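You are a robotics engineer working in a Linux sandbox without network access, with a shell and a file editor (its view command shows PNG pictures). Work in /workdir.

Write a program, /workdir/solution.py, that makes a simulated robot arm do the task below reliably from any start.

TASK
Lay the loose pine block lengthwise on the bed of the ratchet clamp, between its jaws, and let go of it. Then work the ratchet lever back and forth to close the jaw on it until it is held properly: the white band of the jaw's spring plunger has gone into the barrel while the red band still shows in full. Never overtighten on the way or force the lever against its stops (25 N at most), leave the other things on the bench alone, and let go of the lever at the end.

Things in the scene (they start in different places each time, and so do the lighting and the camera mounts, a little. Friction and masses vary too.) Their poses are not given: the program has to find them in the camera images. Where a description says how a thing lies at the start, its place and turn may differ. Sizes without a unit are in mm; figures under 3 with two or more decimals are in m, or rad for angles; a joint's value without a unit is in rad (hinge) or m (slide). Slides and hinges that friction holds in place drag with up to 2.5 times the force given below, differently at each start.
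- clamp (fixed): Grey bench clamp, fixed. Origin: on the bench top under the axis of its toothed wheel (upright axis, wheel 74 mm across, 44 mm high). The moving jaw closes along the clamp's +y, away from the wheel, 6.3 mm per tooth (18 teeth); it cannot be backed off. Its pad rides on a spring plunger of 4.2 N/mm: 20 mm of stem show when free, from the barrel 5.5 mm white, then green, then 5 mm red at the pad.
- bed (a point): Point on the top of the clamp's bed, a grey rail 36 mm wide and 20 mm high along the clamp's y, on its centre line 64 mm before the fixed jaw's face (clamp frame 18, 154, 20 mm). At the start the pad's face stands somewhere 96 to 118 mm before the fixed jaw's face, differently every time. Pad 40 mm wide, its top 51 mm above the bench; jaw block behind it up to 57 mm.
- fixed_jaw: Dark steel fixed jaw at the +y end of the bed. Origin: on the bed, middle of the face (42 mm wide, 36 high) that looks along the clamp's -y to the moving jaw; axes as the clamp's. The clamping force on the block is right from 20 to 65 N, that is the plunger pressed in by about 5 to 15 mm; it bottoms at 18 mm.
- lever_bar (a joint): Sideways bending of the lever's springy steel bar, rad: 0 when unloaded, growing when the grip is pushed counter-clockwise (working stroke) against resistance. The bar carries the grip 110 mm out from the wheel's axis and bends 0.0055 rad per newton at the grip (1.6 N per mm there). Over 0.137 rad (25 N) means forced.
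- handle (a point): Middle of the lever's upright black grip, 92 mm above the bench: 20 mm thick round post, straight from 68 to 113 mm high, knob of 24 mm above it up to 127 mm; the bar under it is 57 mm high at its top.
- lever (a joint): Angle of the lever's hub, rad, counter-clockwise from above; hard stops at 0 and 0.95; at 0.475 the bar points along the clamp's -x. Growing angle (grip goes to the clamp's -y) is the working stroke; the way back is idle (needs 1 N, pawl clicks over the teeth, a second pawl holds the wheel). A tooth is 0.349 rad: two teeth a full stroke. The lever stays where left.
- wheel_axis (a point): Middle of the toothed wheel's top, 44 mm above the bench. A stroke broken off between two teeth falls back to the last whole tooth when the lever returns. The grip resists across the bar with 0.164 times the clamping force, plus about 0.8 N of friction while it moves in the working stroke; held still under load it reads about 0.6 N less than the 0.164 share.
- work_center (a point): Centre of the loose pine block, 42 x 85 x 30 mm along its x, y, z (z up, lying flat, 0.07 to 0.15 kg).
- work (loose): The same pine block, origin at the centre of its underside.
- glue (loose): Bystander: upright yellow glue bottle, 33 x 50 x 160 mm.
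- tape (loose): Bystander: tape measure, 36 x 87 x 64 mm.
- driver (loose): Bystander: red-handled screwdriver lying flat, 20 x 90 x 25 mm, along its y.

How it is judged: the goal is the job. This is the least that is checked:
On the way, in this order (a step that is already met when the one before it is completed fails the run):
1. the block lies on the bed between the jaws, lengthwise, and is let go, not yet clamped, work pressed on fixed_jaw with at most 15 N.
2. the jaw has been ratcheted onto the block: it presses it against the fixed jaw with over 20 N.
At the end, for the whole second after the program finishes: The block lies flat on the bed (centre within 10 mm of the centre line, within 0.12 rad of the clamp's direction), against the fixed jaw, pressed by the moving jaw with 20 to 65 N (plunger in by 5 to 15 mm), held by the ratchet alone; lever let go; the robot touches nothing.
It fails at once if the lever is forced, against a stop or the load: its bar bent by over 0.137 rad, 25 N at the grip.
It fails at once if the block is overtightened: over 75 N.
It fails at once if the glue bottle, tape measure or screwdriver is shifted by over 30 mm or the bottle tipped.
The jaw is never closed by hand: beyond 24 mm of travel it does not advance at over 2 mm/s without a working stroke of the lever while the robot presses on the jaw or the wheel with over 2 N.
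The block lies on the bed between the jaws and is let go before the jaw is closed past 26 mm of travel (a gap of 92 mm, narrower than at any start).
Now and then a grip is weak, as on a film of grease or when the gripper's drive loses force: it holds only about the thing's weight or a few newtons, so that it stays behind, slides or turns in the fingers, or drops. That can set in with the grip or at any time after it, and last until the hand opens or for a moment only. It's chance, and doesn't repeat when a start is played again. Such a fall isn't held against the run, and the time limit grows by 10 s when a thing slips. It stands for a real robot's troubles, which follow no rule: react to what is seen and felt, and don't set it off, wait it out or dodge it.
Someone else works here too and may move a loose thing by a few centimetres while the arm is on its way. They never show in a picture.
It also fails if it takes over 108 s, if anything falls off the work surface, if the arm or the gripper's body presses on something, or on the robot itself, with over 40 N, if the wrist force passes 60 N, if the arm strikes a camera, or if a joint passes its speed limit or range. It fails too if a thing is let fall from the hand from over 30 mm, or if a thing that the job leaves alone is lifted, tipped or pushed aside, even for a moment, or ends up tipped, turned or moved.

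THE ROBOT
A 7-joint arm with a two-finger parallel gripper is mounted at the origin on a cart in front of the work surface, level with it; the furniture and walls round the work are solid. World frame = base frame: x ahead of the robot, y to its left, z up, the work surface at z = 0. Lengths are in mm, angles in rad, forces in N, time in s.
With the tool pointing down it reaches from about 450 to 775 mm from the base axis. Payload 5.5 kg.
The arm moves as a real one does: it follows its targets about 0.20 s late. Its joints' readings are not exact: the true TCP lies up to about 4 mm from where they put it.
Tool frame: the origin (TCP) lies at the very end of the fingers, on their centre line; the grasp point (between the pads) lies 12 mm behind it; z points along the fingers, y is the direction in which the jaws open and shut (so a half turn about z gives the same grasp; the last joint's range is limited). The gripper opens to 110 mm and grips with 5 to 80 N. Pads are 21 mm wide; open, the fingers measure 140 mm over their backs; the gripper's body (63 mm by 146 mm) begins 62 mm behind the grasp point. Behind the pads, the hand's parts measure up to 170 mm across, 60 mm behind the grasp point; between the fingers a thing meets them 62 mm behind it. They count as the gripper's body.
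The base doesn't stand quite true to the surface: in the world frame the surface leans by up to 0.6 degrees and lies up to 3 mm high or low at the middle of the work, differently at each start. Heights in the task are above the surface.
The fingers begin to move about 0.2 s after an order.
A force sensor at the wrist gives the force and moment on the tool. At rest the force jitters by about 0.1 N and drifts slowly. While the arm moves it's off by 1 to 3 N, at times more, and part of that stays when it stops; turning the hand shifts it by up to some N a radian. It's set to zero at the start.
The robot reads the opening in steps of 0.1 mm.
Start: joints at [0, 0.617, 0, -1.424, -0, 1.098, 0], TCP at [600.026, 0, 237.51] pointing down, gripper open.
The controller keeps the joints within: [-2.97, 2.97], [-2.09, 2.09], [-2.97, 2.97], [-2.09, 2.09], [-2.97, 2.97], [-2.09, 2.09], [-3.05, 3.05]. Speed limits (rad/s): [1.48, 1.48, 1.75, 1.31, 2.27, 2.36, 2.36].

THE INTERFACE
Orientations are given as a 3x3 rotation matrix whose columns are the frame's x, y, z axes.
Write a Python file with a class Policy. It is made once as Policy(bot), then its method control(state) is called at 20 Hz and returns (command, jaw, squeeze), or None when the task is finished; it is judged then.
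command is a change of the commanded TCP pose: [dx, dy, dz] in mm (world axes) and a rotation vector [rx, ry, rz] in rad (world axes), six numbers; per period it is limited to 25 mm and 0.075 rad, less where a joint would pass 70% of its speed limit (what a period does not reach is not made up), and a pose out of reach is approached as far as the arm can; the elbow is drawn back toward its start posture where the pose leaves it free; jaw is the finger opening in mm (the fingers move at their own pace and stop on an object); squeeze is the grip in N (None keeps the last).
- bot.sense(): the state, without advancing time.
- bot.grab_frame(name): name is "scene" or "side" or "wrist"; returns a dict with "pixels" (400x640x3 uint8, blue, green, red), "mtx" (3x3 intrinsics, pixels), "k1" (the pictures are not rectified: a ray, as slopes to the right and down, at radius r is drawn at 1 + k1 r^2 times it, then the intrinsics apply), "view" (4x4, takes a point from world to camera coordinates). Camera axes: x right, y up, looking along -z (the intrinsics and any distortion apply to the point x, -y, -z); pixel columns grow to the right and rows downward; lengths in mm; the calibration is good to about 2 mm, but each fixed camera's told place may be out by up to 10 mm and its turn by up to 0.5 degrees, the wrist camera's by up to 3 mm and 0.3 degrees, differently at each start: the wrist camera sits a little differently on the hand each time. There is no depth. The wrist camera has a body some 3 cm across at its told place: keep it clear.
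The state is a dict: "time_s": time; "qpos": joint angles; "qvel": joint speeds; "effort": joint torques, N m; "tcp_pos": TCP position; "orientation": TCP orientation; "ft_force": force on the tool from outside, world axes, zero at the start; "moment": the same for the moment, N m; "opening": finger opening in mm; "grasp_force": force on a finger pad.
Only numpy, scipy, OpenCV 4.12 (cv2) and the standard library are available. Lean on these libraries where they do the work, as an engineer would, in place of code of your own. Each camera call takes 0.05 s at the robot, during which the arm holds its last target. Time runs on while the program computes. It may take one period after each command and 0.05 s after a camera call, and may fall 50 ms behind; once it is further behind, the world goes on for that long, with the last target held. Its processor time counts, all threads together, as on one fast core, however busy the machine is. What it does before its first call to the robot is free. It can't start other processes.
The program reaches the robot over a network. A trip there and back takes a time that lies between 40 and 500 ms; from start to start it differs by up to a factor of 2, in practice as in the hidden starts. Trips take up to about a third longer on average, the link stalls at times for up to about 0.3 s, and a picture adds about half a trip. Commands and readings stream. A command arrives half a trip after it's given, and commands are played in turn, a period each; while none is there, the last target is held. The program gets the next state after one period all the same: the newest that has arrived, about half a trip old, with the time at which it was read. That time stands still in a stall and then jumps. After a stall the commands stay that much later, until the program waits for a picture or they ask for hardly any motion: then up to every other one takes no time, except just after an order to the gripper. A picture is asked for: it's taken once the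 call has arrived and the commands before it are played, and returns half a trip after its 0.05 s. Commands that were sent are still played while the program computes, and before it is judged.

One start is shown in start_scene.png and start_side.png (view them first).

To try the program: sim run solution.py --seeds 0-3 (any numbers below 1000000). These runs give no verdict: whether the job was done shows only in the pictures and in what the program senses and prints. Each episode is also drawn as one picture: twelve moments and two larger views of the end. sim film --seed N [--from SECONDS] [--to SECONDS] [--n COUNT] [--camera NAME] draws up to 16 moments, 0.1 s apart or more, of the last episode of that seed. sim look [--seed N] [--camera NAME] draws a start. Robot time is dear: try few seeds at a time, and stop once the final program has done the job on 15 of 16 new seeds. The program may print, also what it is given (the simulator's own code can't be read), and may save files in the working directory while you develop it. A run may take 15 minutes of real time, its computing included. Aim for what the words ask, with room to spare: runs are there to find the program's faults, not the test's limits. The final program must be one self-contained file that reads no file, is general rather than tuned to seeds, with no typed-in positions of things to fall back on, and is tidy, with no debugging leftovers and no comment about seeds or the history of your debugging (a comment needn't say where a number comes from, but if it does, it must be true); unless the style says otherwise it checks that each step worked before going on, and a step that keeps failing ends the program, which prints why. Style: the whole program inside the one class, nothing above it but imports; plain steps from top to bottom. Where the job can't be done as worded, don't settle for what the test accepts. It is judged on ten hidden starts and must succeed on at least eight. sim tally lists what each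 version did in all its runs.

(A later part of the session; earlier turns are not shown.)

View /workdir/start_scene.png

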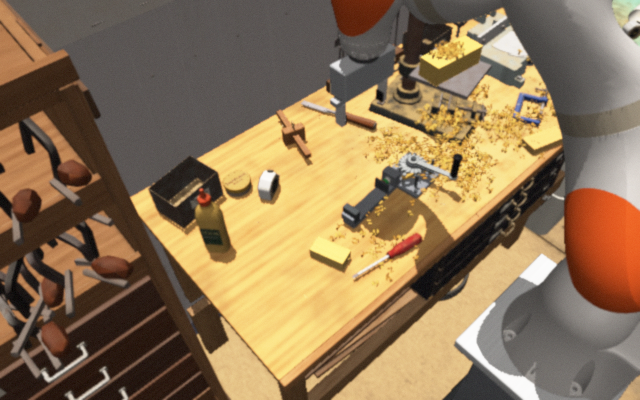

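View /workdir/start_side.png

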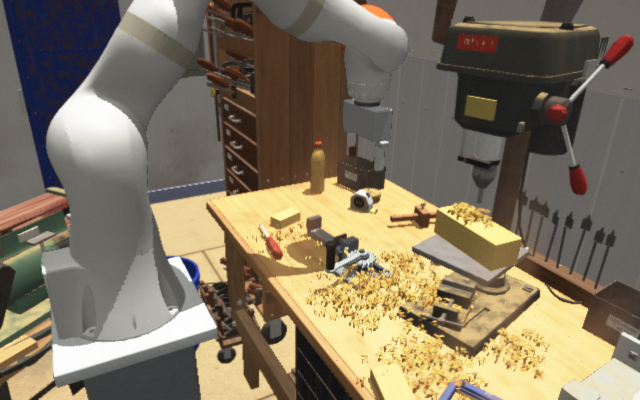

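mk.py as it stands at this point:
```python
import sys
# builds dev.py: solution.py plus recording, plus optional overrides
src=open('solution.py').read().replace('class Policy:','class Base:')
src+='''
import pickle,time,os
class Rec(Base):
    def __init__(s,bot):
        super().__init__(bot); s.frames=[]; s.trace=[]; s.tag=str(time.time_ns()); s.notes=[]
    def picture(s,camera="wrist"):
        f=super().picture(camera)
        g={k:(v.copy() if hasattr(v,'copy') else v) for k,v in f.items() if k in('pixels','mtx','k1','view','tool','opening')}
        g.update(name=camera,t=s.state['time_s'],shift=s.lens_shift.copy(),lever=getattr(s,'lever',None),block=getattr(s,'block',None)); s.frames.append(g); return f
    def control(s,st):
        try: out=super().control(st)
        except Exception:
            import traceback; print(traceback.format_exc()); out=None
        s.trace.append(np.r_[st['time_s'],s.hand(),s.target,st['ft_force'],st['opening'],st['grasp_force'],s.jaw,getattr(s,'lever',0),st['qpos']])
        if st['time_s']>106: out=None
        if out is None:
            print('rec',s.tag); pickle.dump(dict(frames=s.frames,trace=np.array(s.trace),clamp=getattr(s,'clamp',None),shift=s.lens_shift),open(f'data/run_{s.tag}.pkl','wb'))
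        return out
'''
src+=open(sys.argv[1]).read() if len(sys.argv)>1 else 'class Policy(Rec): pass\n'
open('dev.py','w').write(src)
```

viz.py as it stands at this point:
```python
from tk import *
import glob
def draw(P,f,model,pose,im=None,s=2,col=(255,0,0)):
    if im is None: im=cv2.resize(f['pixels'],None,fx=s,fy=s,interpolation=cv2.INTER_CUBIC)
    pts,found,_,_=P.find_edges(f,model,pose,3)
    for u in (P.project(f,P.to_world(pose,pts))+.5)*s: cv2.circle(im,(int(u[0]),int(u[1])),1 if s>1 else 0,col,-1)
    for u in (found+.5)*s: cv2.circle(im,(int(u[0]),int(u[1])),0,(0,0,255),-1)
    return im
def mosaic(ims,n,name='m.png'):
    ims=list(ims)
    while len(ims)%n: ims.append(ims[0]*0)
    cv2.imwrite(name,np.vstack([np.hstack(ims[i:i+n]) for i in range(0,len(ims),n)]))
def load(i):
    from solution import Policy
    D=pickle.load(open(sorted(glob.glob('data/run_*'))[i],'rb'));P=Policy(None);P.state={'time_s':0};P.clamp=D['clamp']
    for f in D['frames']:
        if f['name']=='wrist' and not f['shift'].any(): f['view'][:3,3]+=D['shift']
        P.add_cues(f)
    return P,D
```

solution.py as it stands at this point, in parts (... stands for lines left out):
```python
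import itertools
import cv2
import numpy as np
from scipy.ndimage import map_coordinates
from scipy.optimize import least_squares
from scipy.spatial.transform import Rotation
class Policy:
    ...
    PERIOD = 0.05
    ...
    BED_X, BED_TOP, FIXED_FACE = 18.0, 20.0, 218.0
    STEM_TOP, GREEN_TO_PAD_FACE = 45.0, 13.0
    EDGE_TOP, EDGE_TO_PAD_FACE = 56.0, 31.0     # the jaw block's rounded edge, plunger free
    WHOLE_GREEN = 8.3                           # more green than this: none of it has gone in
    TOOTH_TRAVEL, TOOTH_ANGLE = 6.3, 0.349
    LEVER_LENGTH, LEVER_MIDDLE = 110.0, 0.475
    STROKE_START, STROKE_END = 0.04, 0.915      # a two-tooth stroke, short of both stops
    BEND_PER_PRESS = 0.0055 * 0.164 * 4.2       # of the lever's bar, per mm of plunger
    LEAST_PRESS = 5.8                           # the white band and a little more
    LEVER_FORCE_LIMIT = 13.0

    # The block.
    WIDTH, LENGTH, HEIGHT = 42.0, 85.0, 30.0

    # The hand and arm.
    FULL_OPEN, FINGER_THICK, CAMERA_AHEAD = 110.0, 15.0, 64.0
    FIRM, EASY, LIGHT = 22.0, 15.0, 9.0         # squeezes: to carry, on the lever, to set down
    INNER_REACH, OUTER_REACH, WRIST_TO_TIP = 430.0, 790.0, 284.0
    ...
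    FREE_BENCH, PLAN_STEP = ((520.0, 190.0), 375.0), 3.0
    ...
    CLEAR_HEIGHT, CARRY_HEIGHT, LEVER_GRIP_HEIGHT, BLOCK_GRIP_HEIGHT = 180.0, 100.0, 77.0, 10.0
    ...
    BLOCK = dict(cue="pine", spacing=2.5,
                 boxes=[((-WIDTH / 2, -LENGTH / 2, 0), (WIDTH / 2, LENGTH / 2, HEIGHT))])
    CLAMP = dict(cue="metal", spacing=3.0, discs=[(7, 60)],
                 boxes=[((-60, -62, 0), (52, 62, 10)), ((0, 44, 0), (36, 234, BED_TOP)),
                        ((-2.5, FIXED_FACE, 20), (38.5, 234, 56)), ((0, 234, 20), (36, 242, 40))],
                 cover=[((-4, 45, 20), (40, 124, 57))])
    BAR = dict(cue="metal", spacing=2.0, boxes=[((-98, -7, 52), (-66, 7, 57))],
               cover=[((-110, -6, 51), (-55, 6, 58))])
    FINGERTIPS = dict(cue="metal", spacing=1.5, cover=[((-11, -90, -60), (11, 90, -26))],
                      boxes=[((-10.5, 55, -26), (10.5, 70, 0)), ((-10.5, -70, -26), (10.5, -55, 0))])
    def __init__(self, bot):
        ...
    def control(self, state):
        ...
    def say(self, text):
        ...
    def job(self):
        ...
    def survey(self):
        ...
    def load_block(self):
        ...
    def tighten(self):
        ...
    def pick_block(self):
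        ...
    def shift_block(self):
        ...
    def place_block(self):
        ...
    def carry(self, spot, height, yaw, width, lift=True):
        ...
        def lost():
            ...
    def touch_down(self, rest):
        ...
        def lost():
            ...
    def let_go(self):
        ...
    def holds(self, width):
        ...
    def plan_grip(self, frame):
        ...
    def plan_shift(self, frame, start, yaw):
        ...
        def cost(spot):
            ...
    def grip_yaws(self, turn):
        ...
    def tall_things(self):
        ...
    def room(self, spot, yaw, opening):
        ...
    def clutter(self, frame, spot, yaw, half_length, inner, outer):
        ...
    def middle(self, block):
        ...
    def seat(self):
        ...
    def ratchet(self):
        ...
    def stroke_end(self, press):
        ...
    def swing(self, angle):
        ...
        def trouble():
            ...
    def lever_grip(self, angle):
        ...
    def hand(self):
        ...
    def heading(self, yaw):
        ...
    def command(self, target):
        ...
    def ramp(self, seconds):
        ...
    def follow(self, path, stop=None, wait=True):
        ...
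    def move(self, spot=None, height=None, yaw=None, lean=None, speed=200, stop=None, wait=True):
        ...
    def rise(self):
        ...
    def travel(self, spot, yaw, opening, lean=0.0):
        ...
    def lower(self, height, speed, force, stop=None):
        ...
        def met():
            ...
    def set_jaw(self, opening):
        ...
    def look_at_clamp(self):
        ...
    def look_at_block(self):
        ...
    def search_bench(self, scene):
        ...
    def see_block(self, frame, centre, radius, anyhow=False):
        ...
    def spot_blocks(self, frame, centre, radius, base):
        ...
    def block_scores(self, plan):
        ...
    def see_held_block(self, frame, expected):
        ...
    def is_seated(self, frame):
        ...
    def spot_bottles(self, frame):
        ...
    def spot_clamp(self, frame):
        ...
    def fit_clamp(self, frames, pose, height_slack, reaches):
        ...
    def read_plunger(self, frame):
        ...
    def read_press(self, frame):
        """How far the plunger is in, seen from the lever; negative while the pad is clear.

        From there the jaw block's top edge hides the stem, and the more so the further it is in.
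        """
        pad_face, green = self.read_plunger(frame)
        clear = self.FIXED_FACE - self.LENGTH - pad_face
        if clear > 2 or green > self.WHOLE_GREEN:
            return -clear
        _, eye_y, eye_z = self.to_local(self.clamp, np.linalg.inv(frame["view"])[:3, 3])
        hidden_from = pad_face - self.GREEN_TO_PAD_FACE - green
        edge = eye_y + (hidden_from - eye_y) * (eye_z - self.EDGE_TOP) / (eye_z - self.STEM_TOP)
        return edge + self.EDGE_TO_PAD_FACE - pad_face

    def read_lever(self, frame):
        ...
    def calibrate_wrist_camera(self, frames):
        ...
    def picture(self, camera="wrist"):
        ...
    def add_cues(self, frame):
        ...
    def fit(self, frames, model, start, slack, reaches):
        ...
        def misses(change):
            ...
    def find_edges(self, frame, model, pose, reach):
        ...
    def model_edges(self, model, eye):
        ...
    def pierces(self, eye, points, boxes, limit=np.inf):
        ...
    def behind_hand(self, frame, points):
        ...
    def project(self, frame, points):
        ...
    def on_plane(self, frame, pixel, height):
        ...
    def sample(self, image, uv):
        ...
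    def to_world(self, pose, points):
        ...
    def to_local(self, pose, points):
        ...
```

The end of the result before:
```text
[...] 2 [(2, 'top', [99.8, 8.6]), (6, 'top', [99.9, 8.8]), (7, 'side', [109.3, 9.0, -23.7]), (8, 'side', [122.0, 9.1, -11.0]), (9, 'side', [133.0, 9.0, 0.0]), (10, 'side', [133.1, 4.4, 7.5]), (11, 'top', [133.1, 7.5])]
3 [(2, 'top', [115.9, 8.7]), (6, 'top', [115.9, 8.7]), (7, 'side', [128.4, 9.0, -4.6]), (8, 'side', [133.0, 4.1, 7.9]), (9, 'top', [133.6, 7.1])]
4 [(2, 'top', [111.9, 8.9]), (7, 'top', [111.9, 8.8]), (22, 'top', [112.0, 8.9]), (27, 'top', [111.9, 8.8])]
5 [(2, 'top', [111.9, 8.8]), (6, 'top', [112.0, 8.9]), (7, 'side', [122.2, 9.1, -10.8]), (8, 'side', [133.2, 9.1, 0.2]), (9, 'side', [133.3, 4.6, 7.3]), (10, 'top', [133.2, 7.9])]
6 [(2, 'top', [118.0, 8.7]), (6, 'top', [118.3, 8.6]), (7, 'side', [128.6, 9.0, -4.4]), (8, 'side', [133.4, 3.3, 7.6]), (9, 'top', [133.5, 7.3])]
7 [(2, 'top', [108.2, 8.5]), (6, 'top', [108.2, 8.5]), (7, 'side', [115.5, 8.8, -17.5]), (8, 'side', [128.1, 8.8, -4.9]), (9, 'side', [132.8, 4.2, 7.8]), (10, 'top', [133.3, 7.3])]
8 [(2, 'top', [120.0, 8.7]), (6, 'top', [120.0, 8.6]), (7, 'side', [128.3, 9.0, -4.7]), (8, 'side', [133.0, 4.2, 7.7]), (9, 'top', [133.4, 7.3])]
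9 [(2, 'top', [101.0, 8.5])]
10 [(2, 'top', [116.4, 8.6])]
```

```bash
cd /workdir; python3 - <<'E'
s=open('solution.py').read()
s=s.replace('''        clear = self.FIXED_FACE - self.LENGTH - pad_face
        if clear > 2 or green > self.WHOLE_GREEN:
            return -clear
''','''        if green > self.WHOLE_GREEN:
            return pad_face + self.LENGTH - self.FIXED_FACE
''').replace("LEVER_FORCE_LIMIT = 13.0","LEVER_FORCE_LIMIT = 11.5                    # across the bar: 65 N on the block")
open('solution.py','w').write(s)
E
cat > exp3.py <<'E'
class Policy(Rec):
    left=None
    def control(s,st):
        out=super().control(st)
        if out is None or s.pad_face is None: return out
        if s.left is None and s.jaw==0 and 38<st['opening']<46 and np.linalg.norm(s.target[:2]-s.seat()[:2])<DIST:
            s.left=4; s.say('TEST DROP')
        if s.left: s.left-=1; return out[0],52,out[2]
        return out
E
for c in "170 100" "90 101" "50 102"; do set -- $c; python3 mk.py exp3.py; sed -i "s/<DIST/<$1/" dev.py; sim run dev.py --seeds $2 | grep -v "^1 run"; done
```

```text
seed 100: ran (62.38 s, 0.21 s of it while the program computed)
  peaks (forces smoothed over 0.04 s; joint_speed as a share of its limit): {'wrist_N': 19.53, 'joint_speed': 0.43}
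  printed:
      2.1 s  merit 1.37 [510.17, 253.5, -0.48, 1.15, 0.0, 0.0]
      2.1 s  clamp found, gap 96.0 mm
      4.3 s  merit 1.31 [510.83, 251.03, -0.48, 1.18, 0.0, 0.0]
     10.1 s  TEST DROP
     13.0 s  held [0.78, -1.12, -1.98, -0.01, 0.02, 0.0] 0.78
     16.4 s  the block has slid or turned in the fingers: putting it back
     23.9 s  merit 1.26 [510.62, 250.92, -0.48, 1.18, 0.0, 0.0]
     32.7 s  held [-0.28, 0.22, 0.6, -0.01, 0.01, 0.0] 0.73
     42.3 s  seat 1.4 -0.2 play 5.5 yaw -0.005 pitch -0.022 match 0.99
     42.3 s  the block lies on the bed
     49.0 s  plunger at -11.4 mm
     53.9 s  plunger at +0.2 mm
     57.8 s  plunger at +7.7 mm
     60.7 s  seat 1.1 1.4 play -0.3 yaw 0.005 pitch 0.041 match 0.99
     60.7 s  done: the white band is in, 7.6 mm of green shows
    rec 1799222554039862785
seed 100 drawn, picture: /workdir/pics/film_16_100.png
seed 101: ran (55.48 s, 0.53 s of it while the program computed)
  peaks (forces smoothed over 0.04 s; joint_speed as a share of its limit): {'wrist_N': 18.46, 'joint_speed': 0.53}
  printed:
      1.9 s  merit 1.10 [545.35, 306.33, -3.4, 0.13, 0.0, 0.0]
      1.9 s  clamp found, gap 107.0 mm
      4.8 s  merit 1.37 [549.96, 304.39, -3.4, 0.11, 0.0, 0.0]
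     11.9 s  TEST DROP
     12.6 s  the block has slipped out
     14.6 s  merit 1.07 [572.19, 274.89, 0.15, 0.28, 0.04, 0.02]
     16.5 s  merit 1.37 [573.59, 275.24, -3.4, 0.28, 0.0, 0.0]
     24.3 s  held [0.21, 0.38, 0.84, 0.0, 0.02, 0.0] 0.94
     32.7 s  seat 0.6 1.9 play 11.0 yaw 0.008 pitch 0.002 match 0.99
     32.7 s  the block lies on the bed
     38.3 s  plunger at -23.2 mm
     43.0 s  plunger at -10.6 mm
     47.6 s  plunger at +0.3 mm
     51.1 s  plunger at +7.9 mm
     53.9 s  seat 0.3 1.3 play -0.3 yaw 0.009 pitch 0.057 match 0.93
     53.9 s  done: the white band is in, 7.5 mm of green shows
    rec 1799222719892574798
seed 101 drawn, picture: /workdir/pics/film_17_101.png
seed 102: ran (33.13 s, 1.29 s of it while the program computed)
  peaks (forces smoothed over 0.04 s; joint_speed as a share of its limit): {'wrist_N': 3.22, 'joint_speed': 0.48}; upsets: ['work was moved 26 mm at 3.4 s']
  printed:
      1.8 s  merit 1.27 [515.53, 325.08, -3.5, 0.31, 0.0, 0.0]
      1.8 s  clamp found, gap 97.9 mm
      4.8 s  merit 1.25 [488.56, 335.0, -3.5, 0.32, 0.0, 0.0]
     12.6 s  TEST DROP
     13.3 s  the block has slipped out
     15.2 s  merit 0.78 None
     15.2 s  the block is not under the hand: searching the bench
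     17.6 s  merit 0.84 [564.55, 43.09, -3.5, 0.61, 0.0, 0.0]
     20.0 s  merit 0.78 None
     20.0 s  the block is not under the hand: searching the bench
     22.2 s  merit 0.80 [564.82, 43.08, -3.5, 0.61, 0.0, 0.0]
     24.6 s  merit 0.78 None
     24.6 s  the block is not under the hand: searching the bench
     26.6 s  merit 0.78 [564.88, 42.84, -3.5, 0.61, 0.0, 0.0]
     28.9 s  merit 0.78 None
     28.9 s  the block is not under the hand: searching the bench
     31.1 s  merit 0.82 [564.48, 43.26, -3.5, 0.61, 0.0, 0.0]
     31.1 s  giving up: the block cannot be found lying flat
    rec 1799222853395557643
seed 102 drawn, picture: /workdir/pics/film_18_102.png
```

```bash
cd /workdir; python3 -c "
from viz import *
P,D=load(-1);F=D['frames'];P2,D2=load(-3)
mosaic([F[i]['pixels'] for i in (5,6,7,8)]+[f['pixels'] for f in D2['frames'][4:6]],3)
T=D2['trace'].astype(float);np.set_printoptions(precision=1,linewidth=150)
print(D2['clamp']);print(T[(T[:,0]>9.8)&(T[:,0]<11)][::2][:,[0,3,8,11,12,13,14,15,16]]);print(T[(T[:,0]>14.5)&(T[:,0]<17)][::2][:,[0,3,8,11,12,13,14,15,16]])"; sim film --seed 100 --from 10 --to 17 --n 12 --camera wrist
```

View /workdir/m.png

View /workdir/pics/film_18_102.png

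```text
[598.6 -17.3  -0.5  -0.1   0.    0. ]
[[ 9.8  8.5  8.5 -0.3 -0.   0.1 72.1  0.   0. ]
 [ 9.9  8.5  8.5 -0.3 -0.   0.3 72.1  0.   0. ]
 [10.   8.5  8.5 -0.3  0.1  0.2 55.   0.   0. ]
 [10.1  8.5  8.5 -0.3  0.1  0.3 41.9 22.   0. ]
 [10.2  8.5  9.2 -0.3  0.1  0.3 41.9 22.   0. ]
 [10.3  8.5 18.3 -0.4  0.1  0.3 41.9 22.   0. ]
 [10.4  8.5 35.8 -0.3  0.1  0.3 41.9 22.   0. ]
 [10.5  8.6 54.  -0.3 -0.1 -0.2 49.   0.   0. ]
 [10.6 11.3 72.2 -0.4  0.5 -2.2 51.8  0.   0. ]
 [10.7 20.4 89.7 -1.4  0.3 -1.3 41.9 22.   0. ]
 [10.8 34.1 98.8  0.1 -1.  -1.3 41.9 22.   0. ]
 [10.9 50.5 99.5 -0.2 -0.2 -0.4 41.9 22.   0. ]]
[[14.6 74.9 63.8 -0.9  0.5 -0.2 41.9  9.   0. ]
 [14.7 73.4 60.9 -1.   0.3 -0.9 41.8  9.   0. ]
 [14.8 71.1 57.9 -0.6  1.  -1.1 41.8  9.   0. ]
 [14.8 68.5 55.  -1.2  1.1 -0.7 41.8  9.   0. ]
 [14.9 65.9 52.1 -0.8  0.7 -0.7 41.8  9.   0. ]
 [15.1 62.7 49.2 -1.1  0.7 -0.9 41.8  9.   0. ]
 [15.2 59.8 46.2 -1.2  0.1 -1.2 41.8  9.   0. ]
 [15.2 56.9 43.3 -0.6  0.  -1.5 41.8  9.   0. ]
 [15.3 54.  40.4 -0.8  0.6 -1.  41.8  9.   0. ]
 [15.4 51.  37.8 -0.6  1.  -1.5 41.8  9.   0. ]
 [15.6 48.1 36.3 -0.4  0.1 -0.9 41.8  9.   0. ]
 [15.7 45.2 36.  -0.7  0.8 -0.9 41.8  9.   0. ]
 [15.8 42.9 44.3 -5.7  0.7 19.9 41.9  9.   0. ]
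 [15.8 40.3 44.3 -5.9  1.2 19.6 41.9  9.   0. ]
 [15.9 38.3 44.3 -5.4  1.1 19.1 41.9  9.   0. ]
 [16.1 38.3 44.3 -0.5  0.2 -2.6 41.9  9.   0. ]
 [16.1 41.5 44.3 -0.9  0.4 -0.6 41.9  9.   0. ]
 [16.2 43.2 44.3 -1.   0.8 -1.1 41.9  9.   0. ]
 [16.4 43.9 46.6 -0.7  0.9 -1.1 41.9  9.   0. ]
 [16.4 44.1 62.7 -0.6  0.7 -1.2 41.9  9.   0. ]
 [16.5 44.2 81.1 -0.6  0.7 -1.3 41.9  9.   0. ]
 [16.6 44.3 97.2 -0.5  0.7 -1.5 41.9 22.   0. ]
 [16.8 46.4 99.5 -0.6  0.2 -4.1 41.9 22.   0. ]
 [16.9 55.9 99.5 -1.6  0.5 -3.2 41.9 22.   0. ]
 [16.9 70.8 99.5 -1.3  1.6 -0.7 41.9 22.   0. ]]
picture: /workdir/pics/part_3_100.png
```

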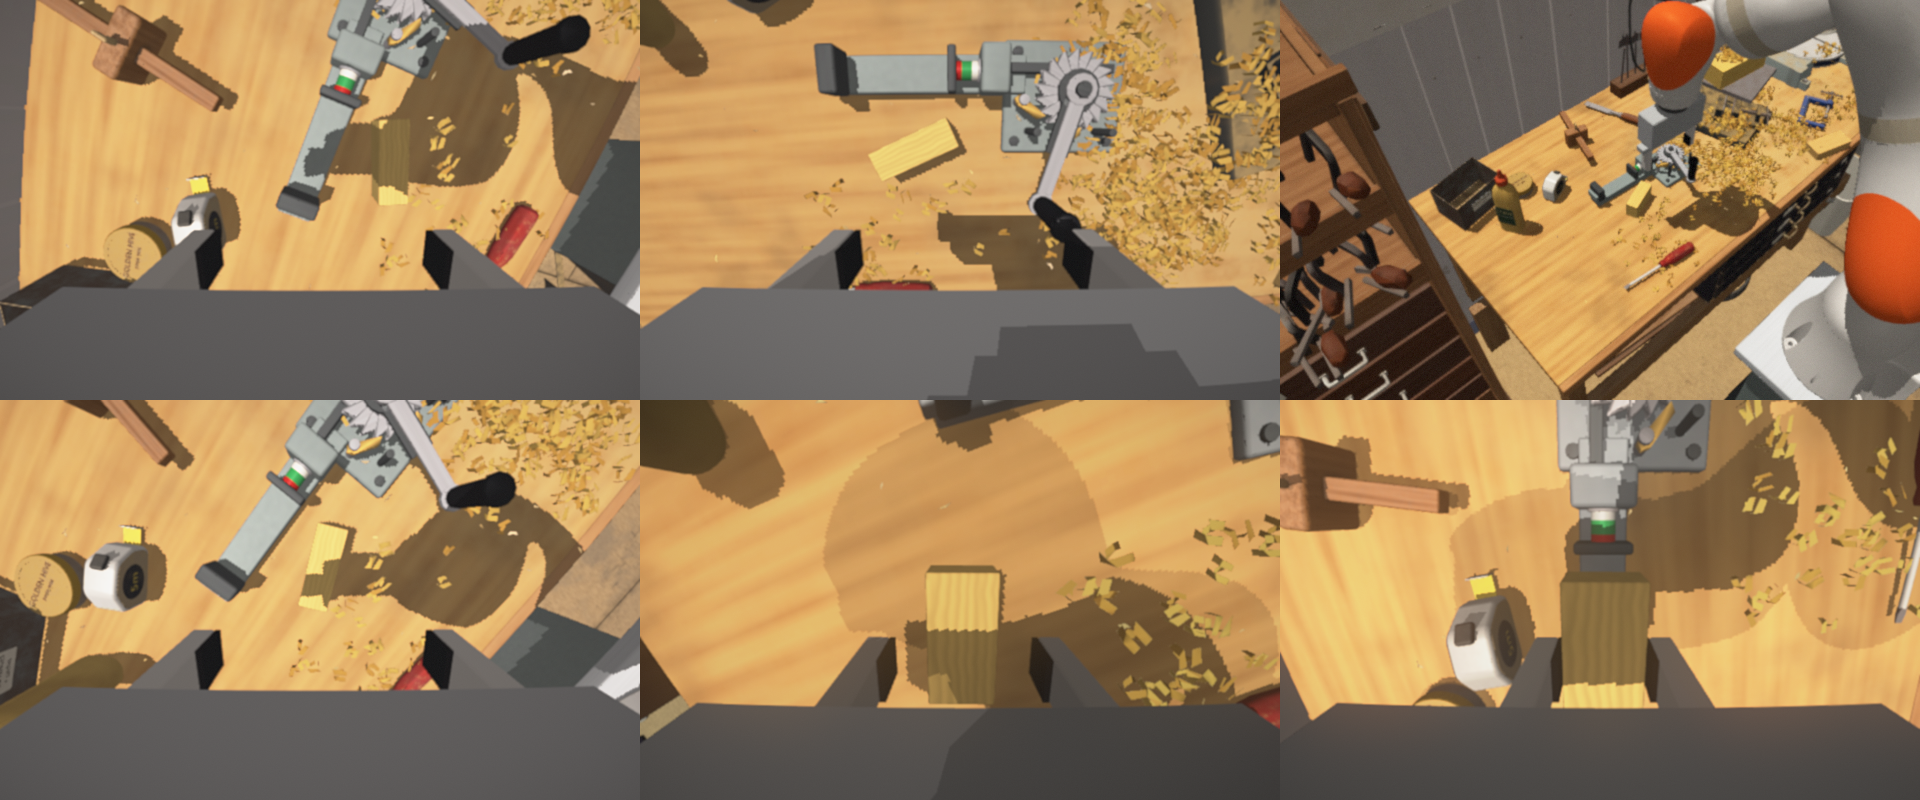

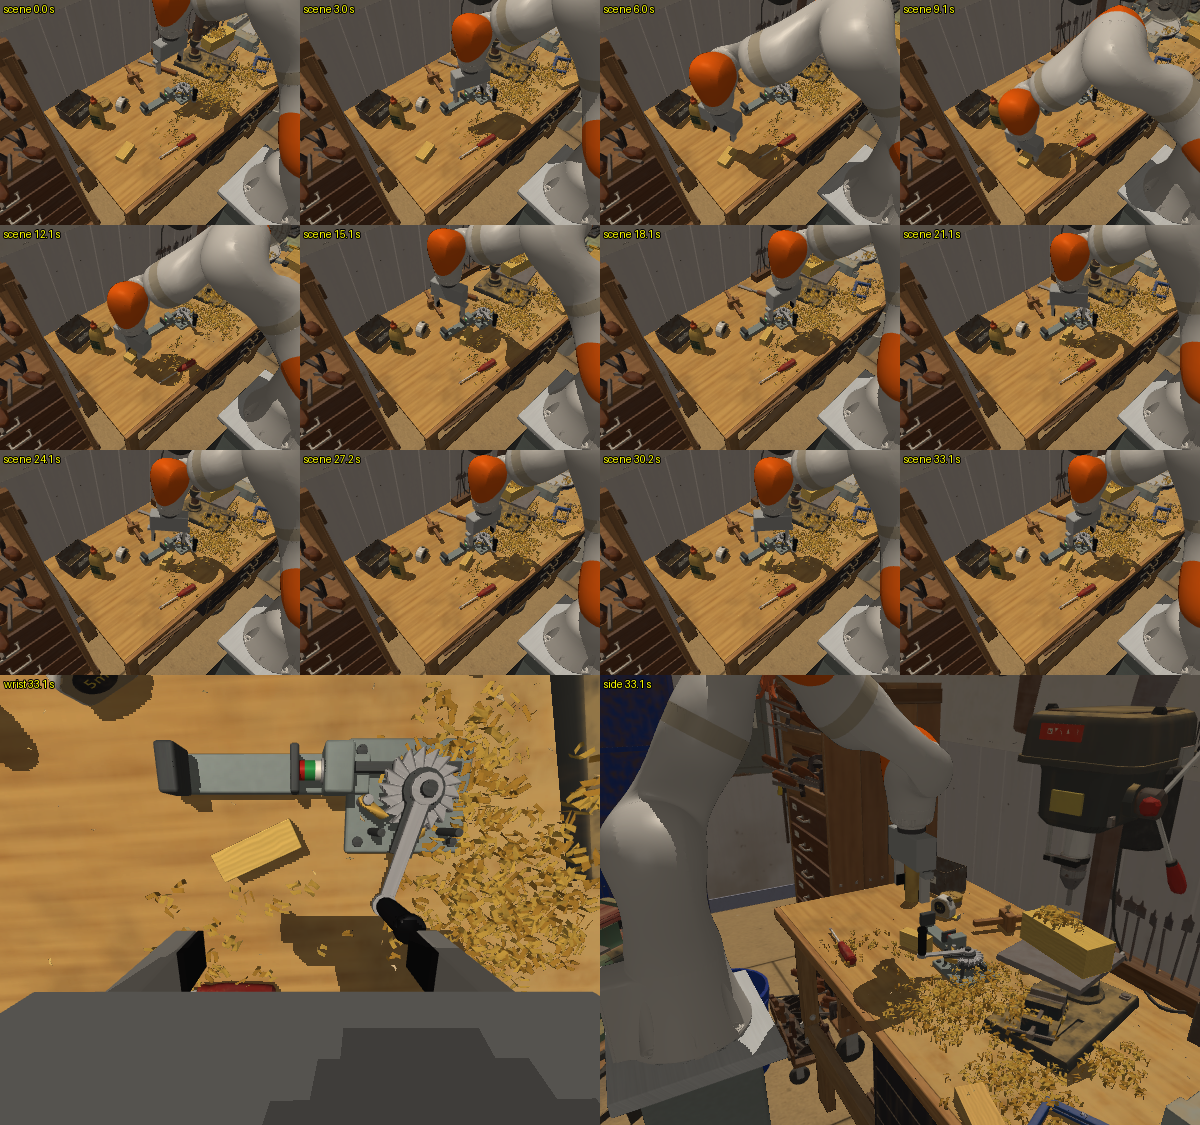

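```bash
cd /workdir; cat > t15.py <<'E'
from viz import *
P,D=load(-3);out=[];P.pad_face=122
for f in D['frames']:
  if f['name']=='wrist' and 38<f['opening']<46:
    s=P.seat();e=np.r_[f['tool'][:2,3],f['tool'][2,3]-10,s[3:]]
    for dz in (0,-7,-14):
        p,m=P.fit([f],P.BLOCK,e+(0,0,dz,0,0,0),(3,3,3,.02,.05,0),(7,4,2));print(dz,p-e,m)
        if dz!=-7: out.append(draw(P,f,P.BLOCK,p,s=5)[750:1550,1300:1950])
    out.append(cv2.resize(cv2.cvtColor(np.clip((f['pine']+.2)*600,0,255).astype(np.uint8),8),None,fx=5,fy=5)[750:1550,1300:1950])
mosaic(out,3)
E
python3 t15.py
```

View /workdir/m.png

```text
0 [ 1.005 -1.259 -1.909 -0.005  0.015  0.   ] 0.7794117647058824
-7 [-0.229  0.06  -9.212 -0.003  0.005  0.   ] 0.7857142857142857
-14 [-0.248  0.082 -9.393 -0.003  0.004  0.   ] 0.7857142857142857
0 [-0.062  0.089  0.672 -0.006  0.005  0.   ] 0.7307692307692307
-7 [-0.03   0.113  0.505 -0.006  0.005  0.   ] 0.7307692307692307
-14 [-0.018  0.108  0.541 -0.006  0.005  0.   ] 0.7307692307692307
```

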